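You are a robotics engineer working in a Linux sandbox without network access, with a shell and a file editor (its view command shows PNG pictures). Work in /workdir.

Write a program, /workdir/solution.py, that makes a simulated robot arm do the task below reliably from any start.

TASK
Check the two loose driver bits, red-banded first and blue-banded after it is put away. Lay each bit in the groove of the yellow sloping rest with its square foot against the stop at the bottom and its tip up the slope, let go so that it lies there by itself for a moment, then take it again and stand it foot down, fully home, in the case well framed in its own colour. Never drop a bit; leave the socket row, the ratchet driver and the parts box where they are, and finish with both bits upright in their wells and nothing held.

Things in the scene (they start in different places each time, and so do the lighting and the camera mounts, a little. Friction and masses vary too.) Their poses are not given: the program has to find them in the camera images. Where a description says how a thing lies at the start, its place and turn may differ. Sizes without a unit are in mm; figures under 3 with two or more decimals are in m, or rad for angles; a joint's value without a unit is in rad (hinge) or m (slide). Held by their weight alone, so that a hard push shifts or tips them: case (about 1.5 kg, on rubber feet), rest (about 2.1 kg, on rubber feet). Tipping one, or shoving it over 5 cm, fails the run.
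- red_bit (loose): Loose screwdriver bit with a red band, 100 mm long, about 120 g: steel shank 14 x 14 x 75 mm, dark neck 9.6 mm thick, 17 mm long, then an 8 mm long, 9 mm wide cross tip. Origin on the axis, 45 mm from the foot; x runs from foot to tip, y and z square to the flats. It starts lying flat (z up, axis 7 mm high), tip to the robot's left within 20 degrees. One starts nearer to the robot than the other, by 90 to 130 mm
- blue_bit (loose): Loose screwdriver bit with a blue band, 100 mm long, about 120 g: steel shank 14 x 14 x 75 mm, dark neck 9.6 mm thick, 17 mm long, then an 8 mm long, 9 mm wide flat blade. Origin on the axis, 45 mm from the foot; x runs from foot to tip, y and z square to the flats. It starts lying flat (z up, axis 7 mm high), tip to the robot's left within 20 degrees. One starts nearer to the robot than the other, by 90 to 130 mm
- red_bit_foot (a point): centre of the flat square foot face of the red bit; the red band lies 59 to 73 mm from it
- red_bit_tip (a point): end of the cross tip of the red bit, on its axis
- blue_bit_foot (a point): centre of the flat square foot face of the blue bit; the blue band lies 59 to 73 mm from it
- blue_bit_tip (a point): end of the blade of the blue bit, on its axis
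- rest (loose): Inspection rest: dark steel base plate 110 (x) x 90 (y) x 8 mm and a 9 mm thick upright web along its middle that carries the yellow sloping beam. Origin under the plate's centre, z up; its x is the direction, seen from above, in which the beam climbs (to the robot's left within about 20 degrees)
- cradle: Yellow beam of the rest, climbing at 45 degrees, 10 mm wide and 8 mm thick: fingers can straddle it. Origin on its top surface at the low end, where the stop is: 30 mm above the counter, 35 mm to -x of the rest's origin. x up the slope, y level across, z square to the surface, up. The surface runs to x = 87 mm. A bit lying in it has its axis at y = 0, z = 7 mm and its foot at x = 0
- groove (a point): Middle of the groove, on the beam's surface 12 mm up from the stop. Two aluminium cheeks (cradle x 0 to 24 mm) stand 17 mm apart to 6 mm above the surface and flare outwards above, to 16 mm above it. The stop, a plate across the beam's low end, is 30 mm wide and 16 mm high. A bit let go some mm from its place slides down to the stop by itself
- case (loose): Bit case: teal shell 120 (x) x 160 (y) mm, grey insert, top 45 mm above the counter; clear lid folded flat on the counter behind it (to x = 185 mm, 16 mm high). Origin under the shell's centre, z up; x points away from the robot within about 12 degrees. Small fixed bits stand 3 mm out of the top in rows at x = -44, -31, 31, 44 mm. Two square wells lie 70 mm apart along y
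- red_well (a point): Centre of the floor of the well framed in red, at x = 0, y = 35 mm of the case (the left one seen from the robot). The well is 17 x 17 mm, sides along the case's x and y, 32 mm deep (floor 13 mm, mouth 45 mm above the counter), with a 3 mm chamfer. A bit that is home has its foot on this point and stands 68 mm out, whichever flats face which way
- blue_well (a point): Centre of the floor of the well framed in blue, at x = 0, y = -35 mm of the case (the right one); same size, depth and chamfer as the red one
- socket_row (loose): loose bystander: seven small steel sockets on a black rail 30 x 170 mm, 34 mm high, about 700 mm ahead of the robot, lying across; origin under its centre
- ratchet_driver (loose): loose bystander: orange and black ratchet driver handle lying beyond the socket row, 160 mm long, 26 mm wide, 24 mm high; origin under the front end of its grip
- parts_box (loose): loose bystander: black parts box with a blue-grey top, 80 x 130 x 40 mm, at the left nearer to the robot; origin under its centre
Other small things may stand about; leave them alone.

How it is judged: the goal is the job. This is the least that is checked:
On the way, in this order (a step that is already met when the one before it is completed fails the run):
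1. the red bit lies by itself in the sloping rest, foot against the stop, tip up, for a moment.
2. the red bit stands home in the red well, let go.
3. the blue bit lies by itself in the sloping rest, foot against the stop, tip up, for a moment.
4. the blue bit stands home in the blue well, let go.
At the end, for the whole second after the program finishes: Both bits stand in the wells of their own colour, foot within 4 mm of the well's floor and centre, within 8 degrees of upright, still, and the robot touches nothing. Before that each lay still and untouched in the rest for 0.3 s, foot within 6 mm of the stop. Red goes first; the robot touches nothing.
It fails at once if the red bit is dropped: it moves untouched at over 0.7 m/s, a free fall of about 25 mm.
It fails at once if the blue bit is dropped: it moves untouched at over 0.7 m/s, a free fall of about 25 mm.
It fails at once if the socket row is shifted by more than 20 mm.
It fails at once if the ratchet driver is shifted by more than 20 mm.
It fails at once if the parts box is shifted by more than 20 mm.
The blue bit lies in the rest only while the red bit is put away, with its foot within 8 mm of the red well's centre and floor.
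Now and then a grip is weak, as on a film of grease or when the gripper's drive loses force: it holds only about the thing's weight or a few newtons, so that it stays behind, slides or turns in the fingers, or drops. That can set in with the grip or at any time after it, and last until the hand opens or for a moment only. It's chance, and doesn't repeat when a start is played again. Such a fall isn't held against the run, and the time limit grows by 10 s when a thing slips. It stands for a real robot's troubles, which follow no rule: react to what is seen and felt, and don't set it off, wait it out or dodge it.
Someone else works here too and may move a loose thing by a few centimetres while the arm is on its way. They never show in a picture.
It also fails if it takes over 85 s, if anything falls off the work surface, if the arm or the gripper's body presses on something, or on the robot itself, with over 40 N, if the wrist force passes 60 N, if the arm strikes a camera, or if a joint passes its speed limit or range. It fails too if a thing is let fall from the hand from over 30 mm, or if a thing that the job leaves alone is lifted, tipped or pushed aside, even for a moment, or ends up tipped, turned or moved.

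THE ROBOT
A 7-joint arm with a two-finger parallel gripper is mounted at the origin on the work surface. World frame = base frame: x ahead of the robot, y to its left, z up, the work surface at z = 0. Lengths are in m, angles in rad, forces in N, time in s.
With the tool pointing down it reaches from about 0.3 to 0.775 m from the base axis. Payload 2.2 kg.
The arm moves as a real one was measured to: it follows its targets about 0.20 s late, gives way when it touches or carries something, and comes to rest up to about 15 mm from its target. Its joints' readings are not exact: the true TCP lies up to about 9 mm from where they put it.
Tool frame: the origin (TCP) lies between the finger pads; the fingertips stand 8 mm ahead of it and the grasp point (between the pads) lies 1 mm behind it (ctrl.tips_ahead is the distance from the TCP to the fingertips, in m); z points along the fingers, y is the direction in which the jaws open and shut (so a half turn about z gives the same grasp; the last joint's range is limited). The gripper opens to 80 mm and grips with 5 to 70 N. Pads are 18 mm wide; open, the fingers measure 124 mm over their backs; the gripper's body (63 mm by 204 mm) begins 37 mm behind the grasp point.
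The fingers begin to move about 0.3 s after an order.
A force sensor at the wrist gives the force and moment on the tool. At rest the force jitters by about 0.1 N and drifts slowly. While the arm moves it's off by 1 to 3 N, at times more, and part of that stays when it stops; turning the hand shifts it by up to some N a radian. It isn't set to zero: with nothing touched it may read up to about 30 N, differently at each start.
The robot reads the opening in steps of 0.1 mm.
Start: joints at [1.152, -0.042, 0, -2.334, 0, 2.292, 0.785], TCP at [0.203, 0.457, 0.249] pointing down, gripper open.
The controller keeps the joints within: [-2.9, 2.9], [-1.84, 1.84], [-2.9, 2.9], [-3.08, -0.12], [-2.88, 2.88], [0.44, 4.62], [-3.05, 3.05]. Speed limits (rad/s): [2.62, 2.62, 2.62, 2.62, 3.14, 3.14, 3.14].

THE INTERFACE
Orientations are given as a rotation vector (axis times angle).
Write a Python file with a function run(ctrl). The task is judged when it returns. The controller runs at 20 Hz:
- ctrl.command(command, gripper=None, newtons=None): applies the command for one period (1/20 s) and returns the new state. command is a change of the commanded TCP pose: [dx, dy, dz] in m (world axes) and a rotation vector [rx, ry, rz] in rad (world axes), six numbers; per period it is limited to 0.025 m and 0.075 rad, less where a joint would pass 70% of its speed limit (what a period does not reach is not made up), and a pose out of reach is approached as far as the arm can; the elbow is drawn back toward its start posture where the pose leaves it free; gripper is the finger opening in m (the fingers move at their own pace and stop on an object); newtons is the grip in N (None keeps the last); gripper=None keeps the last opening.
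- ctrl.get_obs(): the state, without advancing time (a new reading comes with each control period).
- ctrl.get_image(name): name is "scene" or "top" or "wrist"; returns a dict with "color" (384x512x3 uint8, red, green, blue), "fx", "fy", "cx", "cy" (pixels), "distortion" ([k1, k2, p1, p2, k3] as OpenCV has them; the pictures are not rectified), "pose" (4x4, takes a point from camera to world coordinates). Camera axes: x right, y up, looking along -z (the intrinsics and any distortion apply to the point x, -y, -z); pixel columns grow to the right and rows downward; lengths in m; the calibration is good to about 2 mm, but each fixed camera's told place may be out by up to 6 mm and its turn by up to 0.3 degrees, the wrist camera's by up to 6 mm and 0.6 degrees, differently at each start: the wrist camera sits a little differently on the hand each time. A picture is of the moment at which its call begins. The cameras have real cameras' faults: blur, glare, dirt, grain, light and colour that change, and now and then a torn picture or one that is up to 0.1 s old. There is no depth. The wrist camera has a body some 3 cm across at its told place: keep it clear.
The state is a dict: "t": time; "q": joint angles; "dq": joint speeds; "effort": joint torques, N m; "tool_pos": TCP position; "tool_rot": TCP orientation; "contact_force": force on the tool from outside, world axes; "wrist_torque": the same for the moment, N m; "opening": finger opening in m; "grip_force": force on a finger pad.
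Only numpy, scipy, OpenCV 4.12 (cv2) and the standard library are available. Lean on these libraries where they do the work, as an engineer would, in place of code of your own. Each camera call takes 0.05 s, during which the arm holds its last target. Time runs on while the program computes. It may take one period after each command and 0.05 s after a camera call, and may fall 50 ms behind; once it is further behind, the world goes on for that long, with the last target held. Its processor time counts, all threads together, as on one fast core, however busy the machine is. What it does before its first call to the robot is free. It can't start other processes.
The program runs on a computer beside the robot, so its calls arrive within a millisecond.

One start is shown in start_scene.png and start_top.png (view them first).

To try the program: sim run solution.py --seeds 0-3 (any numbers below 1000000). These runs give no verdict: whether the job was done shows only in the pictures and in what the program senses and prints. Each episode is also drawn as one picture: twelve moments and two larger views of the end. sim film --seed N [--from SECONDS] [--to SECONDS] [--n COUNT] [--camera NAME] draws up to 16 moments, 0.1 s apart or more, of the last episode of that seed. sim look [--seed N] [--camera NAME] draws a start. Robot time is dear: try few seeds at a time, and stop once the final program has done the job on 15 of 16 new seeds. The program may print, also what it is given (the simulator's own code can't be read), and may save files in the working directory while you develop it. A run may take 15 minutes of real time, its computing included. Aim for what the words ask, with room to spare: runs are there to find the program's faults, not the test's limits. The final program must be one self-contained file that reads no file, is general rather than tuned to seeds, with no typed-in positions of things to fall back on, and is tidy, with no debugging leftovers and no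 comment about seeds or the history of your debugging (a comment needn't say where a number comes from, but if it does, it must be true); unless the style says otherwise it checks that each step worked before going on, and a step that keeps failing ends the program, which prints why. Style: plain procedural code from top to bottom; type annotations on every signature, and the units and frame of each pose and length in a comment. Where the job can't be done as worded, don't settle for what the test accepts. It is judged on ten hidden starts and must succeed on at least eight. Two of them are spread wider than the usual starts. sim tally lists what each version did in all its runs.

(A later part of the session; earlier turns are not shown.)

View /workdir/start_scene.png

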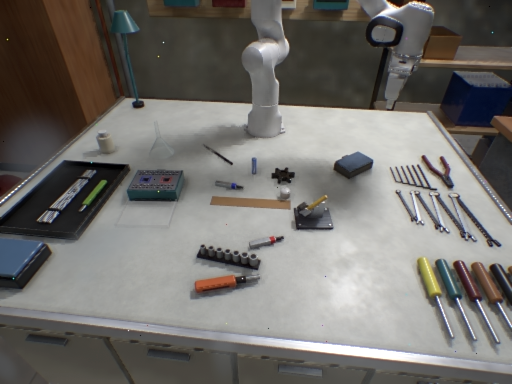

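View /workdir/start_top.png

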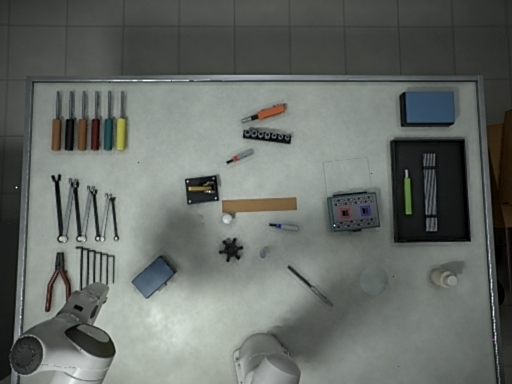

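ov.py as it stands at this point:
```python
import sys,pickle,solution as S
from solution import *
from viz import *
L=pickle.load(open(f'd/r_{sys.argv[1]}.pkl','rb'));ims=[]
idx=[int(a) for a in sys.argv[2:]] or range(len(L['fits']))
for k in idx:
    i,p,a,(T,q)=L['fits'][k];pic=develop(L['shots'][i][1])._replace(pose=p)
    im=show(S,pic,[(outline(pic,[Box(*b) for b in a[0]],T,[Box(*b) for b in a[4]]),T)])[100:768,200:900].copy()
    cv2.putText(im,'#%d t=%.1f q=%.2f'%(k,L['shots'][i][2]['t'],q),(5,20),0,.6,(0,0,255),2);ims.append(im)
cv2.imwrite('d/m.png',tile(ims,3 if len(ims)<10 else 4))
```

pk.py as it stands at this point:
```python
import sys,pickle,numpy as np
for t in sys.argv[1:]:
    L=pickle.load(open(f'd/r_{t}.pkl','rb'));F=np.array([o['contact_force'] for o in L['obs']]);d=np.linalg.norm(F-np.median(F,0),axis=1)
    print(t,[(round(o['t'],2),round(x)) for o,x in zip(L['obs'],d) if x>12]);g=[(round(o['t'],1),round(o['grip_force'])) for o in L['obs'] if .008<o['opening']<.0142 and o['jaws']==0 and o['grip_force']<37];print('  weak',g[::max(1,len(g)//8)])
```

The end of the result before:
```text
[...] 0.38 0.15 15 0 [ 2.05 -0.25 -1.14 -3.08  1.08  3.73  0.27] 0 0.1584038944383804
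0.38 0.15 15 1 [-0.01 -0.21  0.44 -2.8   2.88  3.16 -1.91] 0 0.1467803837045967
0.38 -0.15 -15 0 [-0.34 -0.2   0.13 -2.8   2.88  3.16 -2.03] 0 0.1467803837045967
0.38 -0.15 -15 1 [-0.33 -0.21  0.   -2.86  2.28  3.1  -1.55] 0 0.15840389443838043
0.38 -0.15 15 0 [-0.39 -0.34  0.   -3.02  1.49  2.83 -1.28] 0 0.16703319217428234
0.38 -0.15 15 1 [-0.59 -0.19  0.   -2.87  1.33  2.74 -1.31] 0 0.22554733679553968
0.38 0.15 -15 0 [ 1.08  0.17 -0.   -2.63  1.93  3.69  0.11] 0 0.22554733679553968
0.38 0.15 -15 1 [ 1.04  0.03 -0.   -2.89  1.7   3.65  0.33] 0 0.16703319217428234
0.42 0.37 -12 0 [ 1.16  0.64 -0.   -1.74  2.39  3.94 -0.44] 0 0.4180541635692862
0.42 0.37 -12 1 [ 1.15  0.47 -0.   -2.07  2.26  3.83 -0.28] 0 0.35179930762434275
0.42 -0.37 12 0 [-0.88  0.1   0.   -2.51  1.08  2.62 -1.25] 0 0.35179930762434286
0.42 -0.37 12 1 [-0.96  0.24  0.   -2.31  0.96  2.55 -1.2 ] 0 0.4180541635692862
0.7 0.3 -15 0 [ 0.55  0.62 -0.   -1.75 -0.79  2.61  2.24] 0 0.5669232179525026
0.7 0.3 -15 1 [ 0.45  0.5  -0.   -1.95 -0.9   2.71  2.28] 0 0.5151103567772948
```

```bash
cd /workdir && sim run dev.py --seeds 34,24,25 | cut -c1-600; cat > qs.py <<'E'
import sys,pickle,numpy as np
np.set_printoptions(precision=2,suppress=True,linewidth=200)
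for t in sys.argv[1:]:
    O=pickle.load(open(f'd/r_{t}.pkl','rb'))['obs'];q=np.array([o['q'] for o in O]);print(t,'min',q.min(0),'max',q.max(0),'v',abs(np.array([o['dq'] for o in O])).max(0))
E
python3 qs.py $(ls -t d/r_*.pkl | sed 's/[^0-9]//g' | head -16)
```

```text
seed 34: ran (24.82 s, 1.32 s of it while the program computed)
  peaks (forces smoothed over 0.04 s; joint_speed as a share of its limit): {'wrist_N': 23.91, 'joint_speed': 0.53}
  printed:
    red bit: the hand met something above the bit
    red bit: the hand met something above the bit
    red bit: the hand met something above the bit
    red bit: the hand met something above the bit
    Giving up: the same step has failed 4 times.
    LOG 21336885 cam [ 84.  -13.6 -83.5] mingrip 99 4.2 move False err [ 1. -0.2 11.9 0.1 -0.1 0.8] dF [0.3 0.1 3.7] max 27.0 open 34.0 grip 0 | 4.2 << pick_up the hand met something above the bit | 7.8 << recover 0 | 11.2 move False err [ 6.1 -0.6 11.5 -0. -0.4 0.1] dF [-0.2 0.6 3.4] max 12.4 open 34.0 grip 0 | 11.2 << pick_up the hand met something above the bit | 14.4 << recover 0 | 17.5 move False err [-0.6 -0.8 11. -0. 0. 0.2] dF [-0. 0.4 3.5] max 33.6 open 34.0 grip 0 | 17.5 << pick_up the hand met something above the bit | 20.7 << recover 0 | 23.5 move False err [ 0.1 1.6 11.6 0.1 -0.1 
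seed 24: ran (58.91 s, 2.16 s of it while the program computed)
  peaks (forces smoothed over 0.04 s; joint_speed as a share of its limit): {'wrist_N': 15.12, 'joint_speed': 0.69}; upsets: ['red_bit was moved 35 mm at 1.5 s']
  printed:
    Both bits have been checked and stand in their wells.
    LOG 21396649 cam [ 76.3 -11.8 -87.2] mingrip 38.79144608974457 
seed 25: ran (63.32 s, 2.87 s of it while the program computed)
  peaks (forces smoothed over 0.04 s; joint_speed as a share of its limit): {'wrist_N': 10.07, 'joint_speed': 0.69}
  printed:
    red bit: the way to the case was cut short
    Both bits have been checked and stand in their wells.
    LOG 21413958 cam [ 83.5 -12.6 -84.3] mingrip 3.083852851559641 17.3 move False err [ 123.5 -484.9 10.4 -31.2 32.9 69.3] dF [-0.4 0.7 0.2] max 3.1 open 0.4 grip 0 | 17.3 << stand_in_well the way to the case was cut short | 20.0 << recover 2
seed 24 drawn, picture: /workdir/pics/film_27_24.png
seed 25 drawn, picture: /workdir/pics/film_27_25.png
seed 34 drawn, picture: /workdir/pics/film_27_34.png
3 run
21413958 min [-0.83 -0.2  -0.72 -2.65 -0.38  1.64 -1.59] max [ 1.2   1.13  0.28 -1.03  0.52  3.28  1.26] v [1.72 1.06 1.55 1.35 2.06 1.32 2.17]
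21396649 min [-0.12 -1.13 -2.49 -3.05 -1.05  2.08 -1.82] max [ 2.74  0.49  0.21 -1.78  1.32  3.64  0.79] v [1.73 1.06 1.75 1.14 1.91 1.34 2.15]
21336885 min [ 0.03 -0.27 -0.58 -2.74 -0.15  2.14 -1.22] max [ 1.15  0.39  0.   -2.33  0.28  2.93  0.79] v [0.48 0.89 0.62 0.66 0.99 1.2  1.65]
21155417 min [-0.81 -0.29 -0.62 -2.73 -0.23  2.29 -1.77] max [ 1.15  0.65  0.41 -2.02  1.46  3.19  0.79] v [0.83 0.88 0.58 0.69 1.85 0.74 2.1 ]
21036645 min [-1.1  -0.29 -0.62 -2.73 -0.38  2.25 -1.74] max [ 1.15  0.65  0.81 -2.02  1.46  3.17  1.76] v [0.8  0.9  0.76 0.69 1.87 0.92 2.11]
20852675 min [-0.79 -0.2  -0.49 -2.66 -0.29  1.93 -1.25] max [ 1.15  0.91  0.72 -1.25  0.99  3.16  0.79] v [1.17 0.81 1.09 1.05 1.38 1.21 1.56]
20833069 min [-0.75 -0.21 -0.74 -2.7  -1.07  1.98 -1.58] max [ 1.36  0.83  0.33 -1.63  0.77  3.22  2.17] v [1.89 0.89 1.51 1.19 1.62 1.1  2.15]
20829157 min [-1.1  -0.29 -0.62 -2.73 -0.38  2.25 -1.79] max [ 1.15  0.7   0.81 -1.93  1.47  3.2   0.79] v [0.83 0.9  0.75 0.69 1.86 0.79 2.12]
20815835 min [-1.08 -0.21 -0.7  -2.7  -1.27  1.83 -1.88] max [ 1.15  0.68  0.39 -1.9   0.7   3.17  2.44] v [1.79 0.91 1.49 0.93 1.61 1.2  2.16]
19821513 min [-1.59 -0.62 -0.55 -2.75 -1.14  1.74 -1.86] max [ 1.15  0.85  2.33 -1.64  0.54  3.19  2.69] v [1.12 0.93 1.15 1.21 1.63 1.29 2.16]
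19800062 min [-0.9  -0.06 -0.63 -2.56 -1.13  1.85 -1.83] max [ 1.2   0.72  0.34 -1.89  0.73  3.06  2.37] v [1.88 0.89 1.56 0.87 1.69 1.13 2.1 ]
19794889 min [-0.86 -0.39 -0.94 -2.85 -0.31  2.04 -1.55] max [ 1.15  0.74  0.62 -1.57  1.55  2.94  0.79] v [0.88 1.03 1.02 1.15 1.89 1.2  1.94]
19783451 min [-0.91 -0.23 -0.55 -2.71 -0.34  2.29 -1.73] max [ 1.15  0.61  0.63 -2.06  1.34  3.14  0.79] v [0.97 0.94 0.57 0.62 1.76 0.87 2.  ]
19365393 min [-0.8  -0.05 -0.63 -2.47 -1.06  2.03 -1.51] max [ 1.23  0.89  0.36 -1.53  0.72  3.05  2.49] v [1.69 0.77 1.3  0.89 1.66 1.   2.13]
19341541 min [-1.18 -0.17 -0.72 -2.68 -0.39  2.28 -1.86] max [ 1.15  0.74  0.86 -1.86  1.81  3.34  0.79] v [0.77 0.94 0.74 1.08 2.19 1.16 2.16]
19331939 min [-1.   -0.13 -0.61 -2.61 -0.22  2.24 -1.76] max [ 1.15  0.77  0.61 -1.81  1.5   3.14  0.79] v [1.01 0.91 0.96 1.08 2.15 1.   2.16]
```

```bash
cd /workdir && head -30 d/r_21336885.txt; python3 ov.py 21336885 0 1 2; python3 - <<'E'
import pickle,numpy as np
np.set_printoptions(precision=2,suppress=True,linewidth=200)
O=pickle.load(open('d/r_21396649.pkl','rb'))['obs']
for o in O[::10]:
    if o['t']>16: print('%.1f'%o['t'],o['q'],o['tool_pos'],o['stance'][3:])
E
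```

View /workdir/d/m.png

View /workdir/pics/film_27_34.png

```text
  0.0   calib True [ 84.  -13.6 -83.5]
  0.0    search [ 509.1 -153.4    0. ] 94 0.71
  0.0    search [448.3 169.7   0. ] 10 0.60
  0.0    search [448.5 -41.5   7. ] 105 0.76
  0.0    search [604.4 -82.5   7. ] 107 0.76
  0.0 >> pick_up 0
  2.9   move True err [-0.1 -0.   1.2 -0.   0.   0.2] dF [ 0.1 -0.2 -0.1] max 3.5 open 34.0 grip 0
  2.9    search [449.6 -40.4   7. ] 101 0.83
  2.9    fit#0 10 q=0.86 [441.5   6.    9.2] d [-0.4  0.8  2.2 -0.2 -0.3 -0.4]
  4.2   move False err [ 1.  -0.2 11.9  0.1 -0.1  0.8] dF [0.3 0.1 3.7] max 27.0 open 34.0 grip 0
  4.2 << pick_up the hand met something above the bit
  4.2 >> recover 0 0
  4.7   jaws 34.0 grip 0
  6.4   move True err [-0.9  1.5 -2.1  0.1  0.1 -0. ] dF [-0.   0.5 -2.7] max 4.6 open 34.0 grip 0
  6.4 >> find_bit 0
  7.8   move True err [-1.5  0.5 -5.7 -0.3  0.7  0.2] dF [-0.2  0.3  0. ] max 3.7 open 34.0 grip 0
  7.8    search [452.  -45.8   7. ] 99 0.82
  7.8    search [533.  169.8  54. ] 161 0.65
  7.8    fit#1 10 q=0.96 [443.4  -0.1  20. ] d [-0.1 -1.7 -1.9 -4.5 -1.2 -3.2]
  7.8 << find_bit True
  7.8 << recover 0
  7.8 >> pick_up 0
  9.5   move True err [-0.1  0.1  1.1  0.1 -0.  -0. ] dF [ 0.3 -0.5  0. ] max 3.8 open 34.0 grip 0
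  9.5    search [445.3 -34.   23.6] 98 0.83
  9.5    fit#2 10 q=0.82 [441.6   6.3   9.7] d [ 0.2  0.   0.2  0.3 -0.4  0.7]
  9.5    fit#3 10 q=0.82 [441.6   6.3   9.7] d [ 0.8 -0.5  0.2  0.3 -0.4  0.6]
  9.5    fit#4 10 q=0.82 [441.6   6.3   9.7] d [ 0.4 -0.   0.2  0.3 -0.4  1.5]
 11.2   move False err [ 6.1 -0.6 11.5 -0.  -0.4  0.1] dF [-0.2  0.6  3.4] max 12.4 open 34.0 grip 0
 11.2 << pick_up the hand met something above the bit
 11.2 >> recover 0 0
16.2 [ 0.52  0.2  -0.06 -2.37 -0.34  2.43 -0.06] [0.44 0.19 0.13] [ 1.58 -0.26]
16.7 [ 0.53  0.24 -0.07 -2.36 -0.34  2.45 -0.04] [0.44 0.19 0.11] [ 1.57 -0.26]
17.2 [ 0.53  0.31 -0.08 -2.36 -0.36  2.51 -0.03] [0.44 0.19 0.09] [ 1.57 -0.26]
17.7 [ 0.53  0.31 -0.09 -2.36 -0.36  2.51 -0.03] [0.44 0.19 0.09] [ 1.57 -0.26]
18.2 [ 0.54  0.3  -0.09 -2.36 -0.36  2.51 -0.03] [0.45 0.19 0.09] [ 1.55 -0.25]
18.7 [ 0.47  0.07 -0.13 -2.46 -0.18  2.44 -0.05] [0.44 0.14 0.16] [ 1.12 -0.06]
19.2 [ 0.31 -0.12 -0.24 -2.74  0.05  2.69  0.  ] [0.41 0.03 0.16] [0.59 0.18]
19.7 [ 0.23 -0.24 -0.42 -2.96  0.31  3.03  0.02] [ 0.37 -0.07  0.16] [0.07 0.42]
20.2 [ 0.71 -0.27 -1.05 -3.05  0.41  3.41  0.06] [ 0.35 -0.13  0.15] [-0.14  0.52]
20.7 [ 0.76 -0.29 -1.13 -3.05  0.41  3.44  0.06] [ 0.35 -0.14  0.15] [-0.14  0.52]
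21.5 [ 1.   -0.26 -1.36 -2.97  0.39  3.44  0.11] [ 0.37 -0.15  0.15] [-0.16  0.51]
22.0 [ 1.66 -0.22 -1.97 -2.78  0.39  3.39  0.16] [ 0.44 -0.16  0.15] [-0.17  0.51]
22.5 [ 1.83 -0.29 -2.12 -2.74  0.47  3.43  0.08] [ 0.44 -0.16  0.13] [-0.17  0.51]
23.2 [ 1.84 -0.3  -2.12 -2.73  0.54  3.44  0.02] [ 0.44 -0.17  0.13] [-0.17  0.51]
23.7 [ 1.86 -0.33 -2.13 -2.72  0.6   3.46 -0.04] [ 0.44 -0.17  0.12] [-0.17  0.51]
24.4 [ 1.86 -0.36 -2.13 -2.71  0.62  3.48 -0.07] [ 0.44 -0.17  0.12] [-0.17  0.51]
24.9 [ 1.9  -0.44 -2.17 -2.69  0.65  3.55 -0.13] [ 0.45 -0.17  0.1 ] [-0.17  0.51]
25.4 [ 1.92 -0.53 -2.19 -2.67  0.66  3.61 -0.19] [ 0.45 -0.17  0.09] [-0.17  0.51]
25.9 [ 1.91 -0.55 -2.18 -2.66  0.7   3.63 -0.23] [ 0.44 -0.17  0.09] [-0.17  0.51]
26.4 [ 1.9  -0.55 -2.16 -2.66  0.72  3.63 -0.24] [ 0.44 -0.17  0.09] [-0.17  0.51]
26.9 [ 1.52 -0.42 -1.79 -2.79  0.73  3.55 -0.21] [ 0.42 -0.16  0.14] [-0.17  0.52]
27.4 [ 1.34 -0.33 -1.63 -2.88  0.68  3.52 -0.14] [ 0.39 -0.16  0.14] [-0.17  0.52]
28.0 [ 1.29 -0.32 -1.58 -2.88  0.66  3.47 -0.12] [ 0.39 -0.15  0.14] [-0.07  0.48]
28.5 [ 1.68 -0.16 -1.92 -2.7   0.35  3.08 -0.02] [ 0.46 -0.11  0.14] [0.36 0.3 ]
29.0 [ 1.98 -0.25 -2.18 -2.47 -0.19  2.79  0.22] [ 0.51 -0.07  0.15] [0.74 0.14]
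29.5 [ 2.29 -0.57 -2.31 -2.07 -0.62  2.43  0.24] [ 0.59 -0.02  0.13] [1.04 0.01]
30.0 [ 2.37 -0.79 -2.35 -1.93 -0.79  2.38  0.24] [ 0.61 -0.01  0.07] [ 1.06 -0.  ]
30.5 [ 2.34 -0.81 -2.3  -1.91 -0.84  2.33  0.25] [ 0.61 -0.01  0.08] [ 1.06 -0.  ]
31.1 [ 2.31 -0.85 -2.25 -1.89 -0.87  2.3   0.26] [ 0.62 -0.    0.08] [ 1.05 -0.  ]
31.6 [ 2.33 -0.95 -2.3  -1.83 -0.97  2.31  0.32] [ 0.63 -0.02  0.04] [ 1.02 -0.  ]
32.1 [ 2.35 -1.02 -2.31 -1.79 -1.01  2.32  0.34] [ 0.63 -0.01  0.01] [ 1.02 -0.  ]
32.6 [ 2.35 -1.03 -2.31 -1.79 -1.03  2.31  0.34] [ 0.63 -0.01  0.01] [ 1.02 -0.  ]
33.1 [ 2.34 -1.03 -2.29 -1.78 -1.04  2.29  0.35] [ 0.63 -0.01  0.02] [ 1.02 -0.  ]
33.6 [ 2.34 -1.04 -2.28 -1.78 -1.05  2.29  0.35] [ 0.63 -0.01  0.01] [ 1.02 -0.  ]
34.1 [ 2.16 -0.96 -2.06 -1.89 -0.98  2.23  0.3 ] [0.63 0.   0.1 ] [1.14 0.17]
34.6 [ 1.77 -0.93 -1.83 -2.39 -0.87  2.51  0.02] [0.5  0.07 0.14] [1.46 0.63]
35.1 [ 1.65 -1.12 -1.89 -2.62 -0.77  2.66 -0.34] [0.41 0.13 0.12] [1.57 0.79]
35.6 [ 1.69 -1.08 -1.9  -2.63 -0.65  2.72 -0.44] [0.41 0.14 0.12] [1.57 0.79]
36.4 [ 1.74 -1.01 -1.91 -2.62 -0.51  2.77 -0.53] [0.42 0.14 0.11] [1.57 0.79]
36.9 [ 1.93 -1.01 -2.   -2.53 -0.39  2.84 -0.62] [0.44 0.17 0.09] [1.56 0.78]
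37.4 [ 1.94 -0.97 -2.   -2.55 -0.3   2.86 -0.7 ] [0.44 0.16 0.09] [1.56 0.78]
37.9 [ 1.96 -0.93 -2.   -2.55 -0.21  2.87 -0.76] [0.44 0.16 0.09] [1.56 0.78]
38.4 [ 1.99 -0.92 -2.   -2.55 -0.13  2.89 -0.81] [0.44 0.17 0.09] [1.56 0.78]
38.9 [ 2.04 -0.92 -2.03 -2.54 -0.07  2.92 -0.85] [0.44 0.17 0.08] [1.56 0.78]
39.4 [ 2.04 -0.9  -2.02 -2.55 -0.02  2.92 -0.9 ] [0.44 0.17 0.08] [1.56 0.78]
39.9 [ 2.04 -0.9  -2.04 -2.54  0.02  2.92 -0.95] [0.44 0.16 0.07] [1.56 0.78]
40.4 [ 2.05 -0.89 -2.04 -2.54  0.06  2.91 -0.97] [0.44 0.16 0.07] [1.56 0.78]
41.0 [ 2.05 -0.88 -2.04 -2.54  0.09  2.91 -1.  ] [0.44 0.16 0.07] [1.56 0.78]
41.5 [ 2.06 -0.76 -2.   -2.56  0.12  2.89 -0.95] [0.45 0.16 0.09] [1.56 0.47]
42.0 [ 2.63 -0.31 -2.31 -2.5  -0.19  2.75 -0.33] [0.44 0.19 0.11] [ 1.56 -0.02]
42.5 [ 2.74 -0.29 -2.28 -2.37 -0.67  2.35  0.2 ] [0.44 0.19 0.13] [ 1.56 -0.26]
43.0 [ 2.6  -0.38 -2.15 -2.33 -0.77  2.27  0.25] [0.45 0.19 0.13] [ 1.56 -0.26]
43.5 [ 2.54 -0.44 -2.07 -2.32 -0.83  2.22  0.29] [0.45 0.19 0.13] [ 1.56 -0.26]
44.2 [ 2.51 -0.5  -2.03 -2.31 -0.9   2.2   0.35] [0.45 0.19 0.12] [ 1.57 -0.26]
44.7 [ 2.53 -0.6  -2.09 -2.3  -1.02  2.2   0.4 ] [0.44 0.19 0.09] [ 1.57 -0.26]
45.2 [ 2.53 -0.63 -2.08 -2.29 -1.04  2.18  0.41] [0.44 0.19 0.09] [ 1.57 -0.26]
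45.7 [ 2.52 -0.64 -2.08 -2.29 -1.04  2.17  0.41] [0.44 0.19 0.08] [ 1.57 -0.26]
46.2 [ 2.51 -0.65 -2.07 -2.29 -1.05  2.17  0.42] [0.44 0.19 0.08] [ 1.57 -0.26]
46.7 [ 2.45 -0.65 -2.   -2.3  -1.05  2.13  0.42] [0.44 0.19 0.1 ] [ 1.54 -0.25]
47.2 [ 1.82 -0.51 -1.44 -2.4  -0.77  2.09  0.33] [0.44 0.13 0.21] [ 1.22 -0.1 ]
47.7 [ 1.24 -0.53 -1.2  -2.62 -0.72  2.3   0.45] [0.41 0.03 0.21] [0.75 0.1 ]
48.2 [ 0.65 -0.61 -1.08 -2.82 -0.73  2.58  0.58] [ 0.38 -0.09  0.21] [0.23 0.34]
48.7 [ 0.34 -0.46 -1.19 -2.92 -0.82  3.07  0.77] [ 0.35 -0.19  0.2 ] [-0.15  0.5 ]
49.2 [ 0.76 -0.18 -1.6  -2.91 -0.68  3.37  0.75] [ 0.35 -0.22  0.15] [-0.17  0.51]
49.9 [ 0.75 -0.2  -1.6  -2.91 -0.67  3.37  0.73] [ 0.35 -0.22  0.15] [-0.17  0.51]
50.4 [ 1.09 -0.21 -1.82 -2.82 -0.45  3.29  0.64] [ 0.39 -0.23  0.15] [-0.17  0.45]
50.9 [ 1.63 -0.23 -2.23 -2.68 -0.25  3.22  0.55] [ 0.43 -0.23  0.14] [-0.17  0.43]
51.7 [ 1.78 -0.24 -2.36 -2.67 -0.11  3.23  0.44] [ 0.43 -0.23  0.13] [-0.17  0.43]
52.2 [ 1.79 -0.26 -2.36 -2.67 -0.05  3.24  0.39] [ 0.43 -0.23  0.13] [-0.17  0.43]
52.7 [ 1.82 -0.26 -2.37 -2.66  0.03  3.24  0.33] [ 0.43 -0.23  0.12] [-0.17  0.43]
53.2 [ 1.82 -0.26 -2.36 -2.66  0.08  3.24  0.29] [ 0.43 -0.23  0.12] [-0.17  0.43]
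54.1 [ 1.83 -0.26 -2.36 -2.66  0.11  3.24  0.24] [ 0.43 -0.23  0.12] [-0.17  0.43]
54.6 [ 1.9  -0.3  -2.42 -2.65  0.17  3.28  0.19] [ 0.43 -0.24  0.11] [-0.17  0.43]
55.1 [ 1.97 -0.35 -2.47 -2.64  0.26  3.32  0.11] [ 0.43 -0.24  0.1 ] [-0.17  0.43]
55.6 [ 2.   -0.4  -2.49 -2.62  0.36  3.36  0.02] [ 0.43 -0.24  0.08] [-0.17  0.43]
56.1 [ 1.99 -0.39 -2.46 -2.62  0.42  3.36 -0.03] [ 0.43 -0.24  0.09] [-0.17  0.43]
56.6 [ 1.9  -0.37 -2.36 -2.63  0.45  3.34 -0.05] [ 0.43 -0.23  0.1 ] [-0.17  0.45]
57.1 [ 1.27 -0.3  -1.82 -2.81  0.4   3.37 -0.08] [ 0.38 -0.23  0.13] [-0.17  0.52]
```

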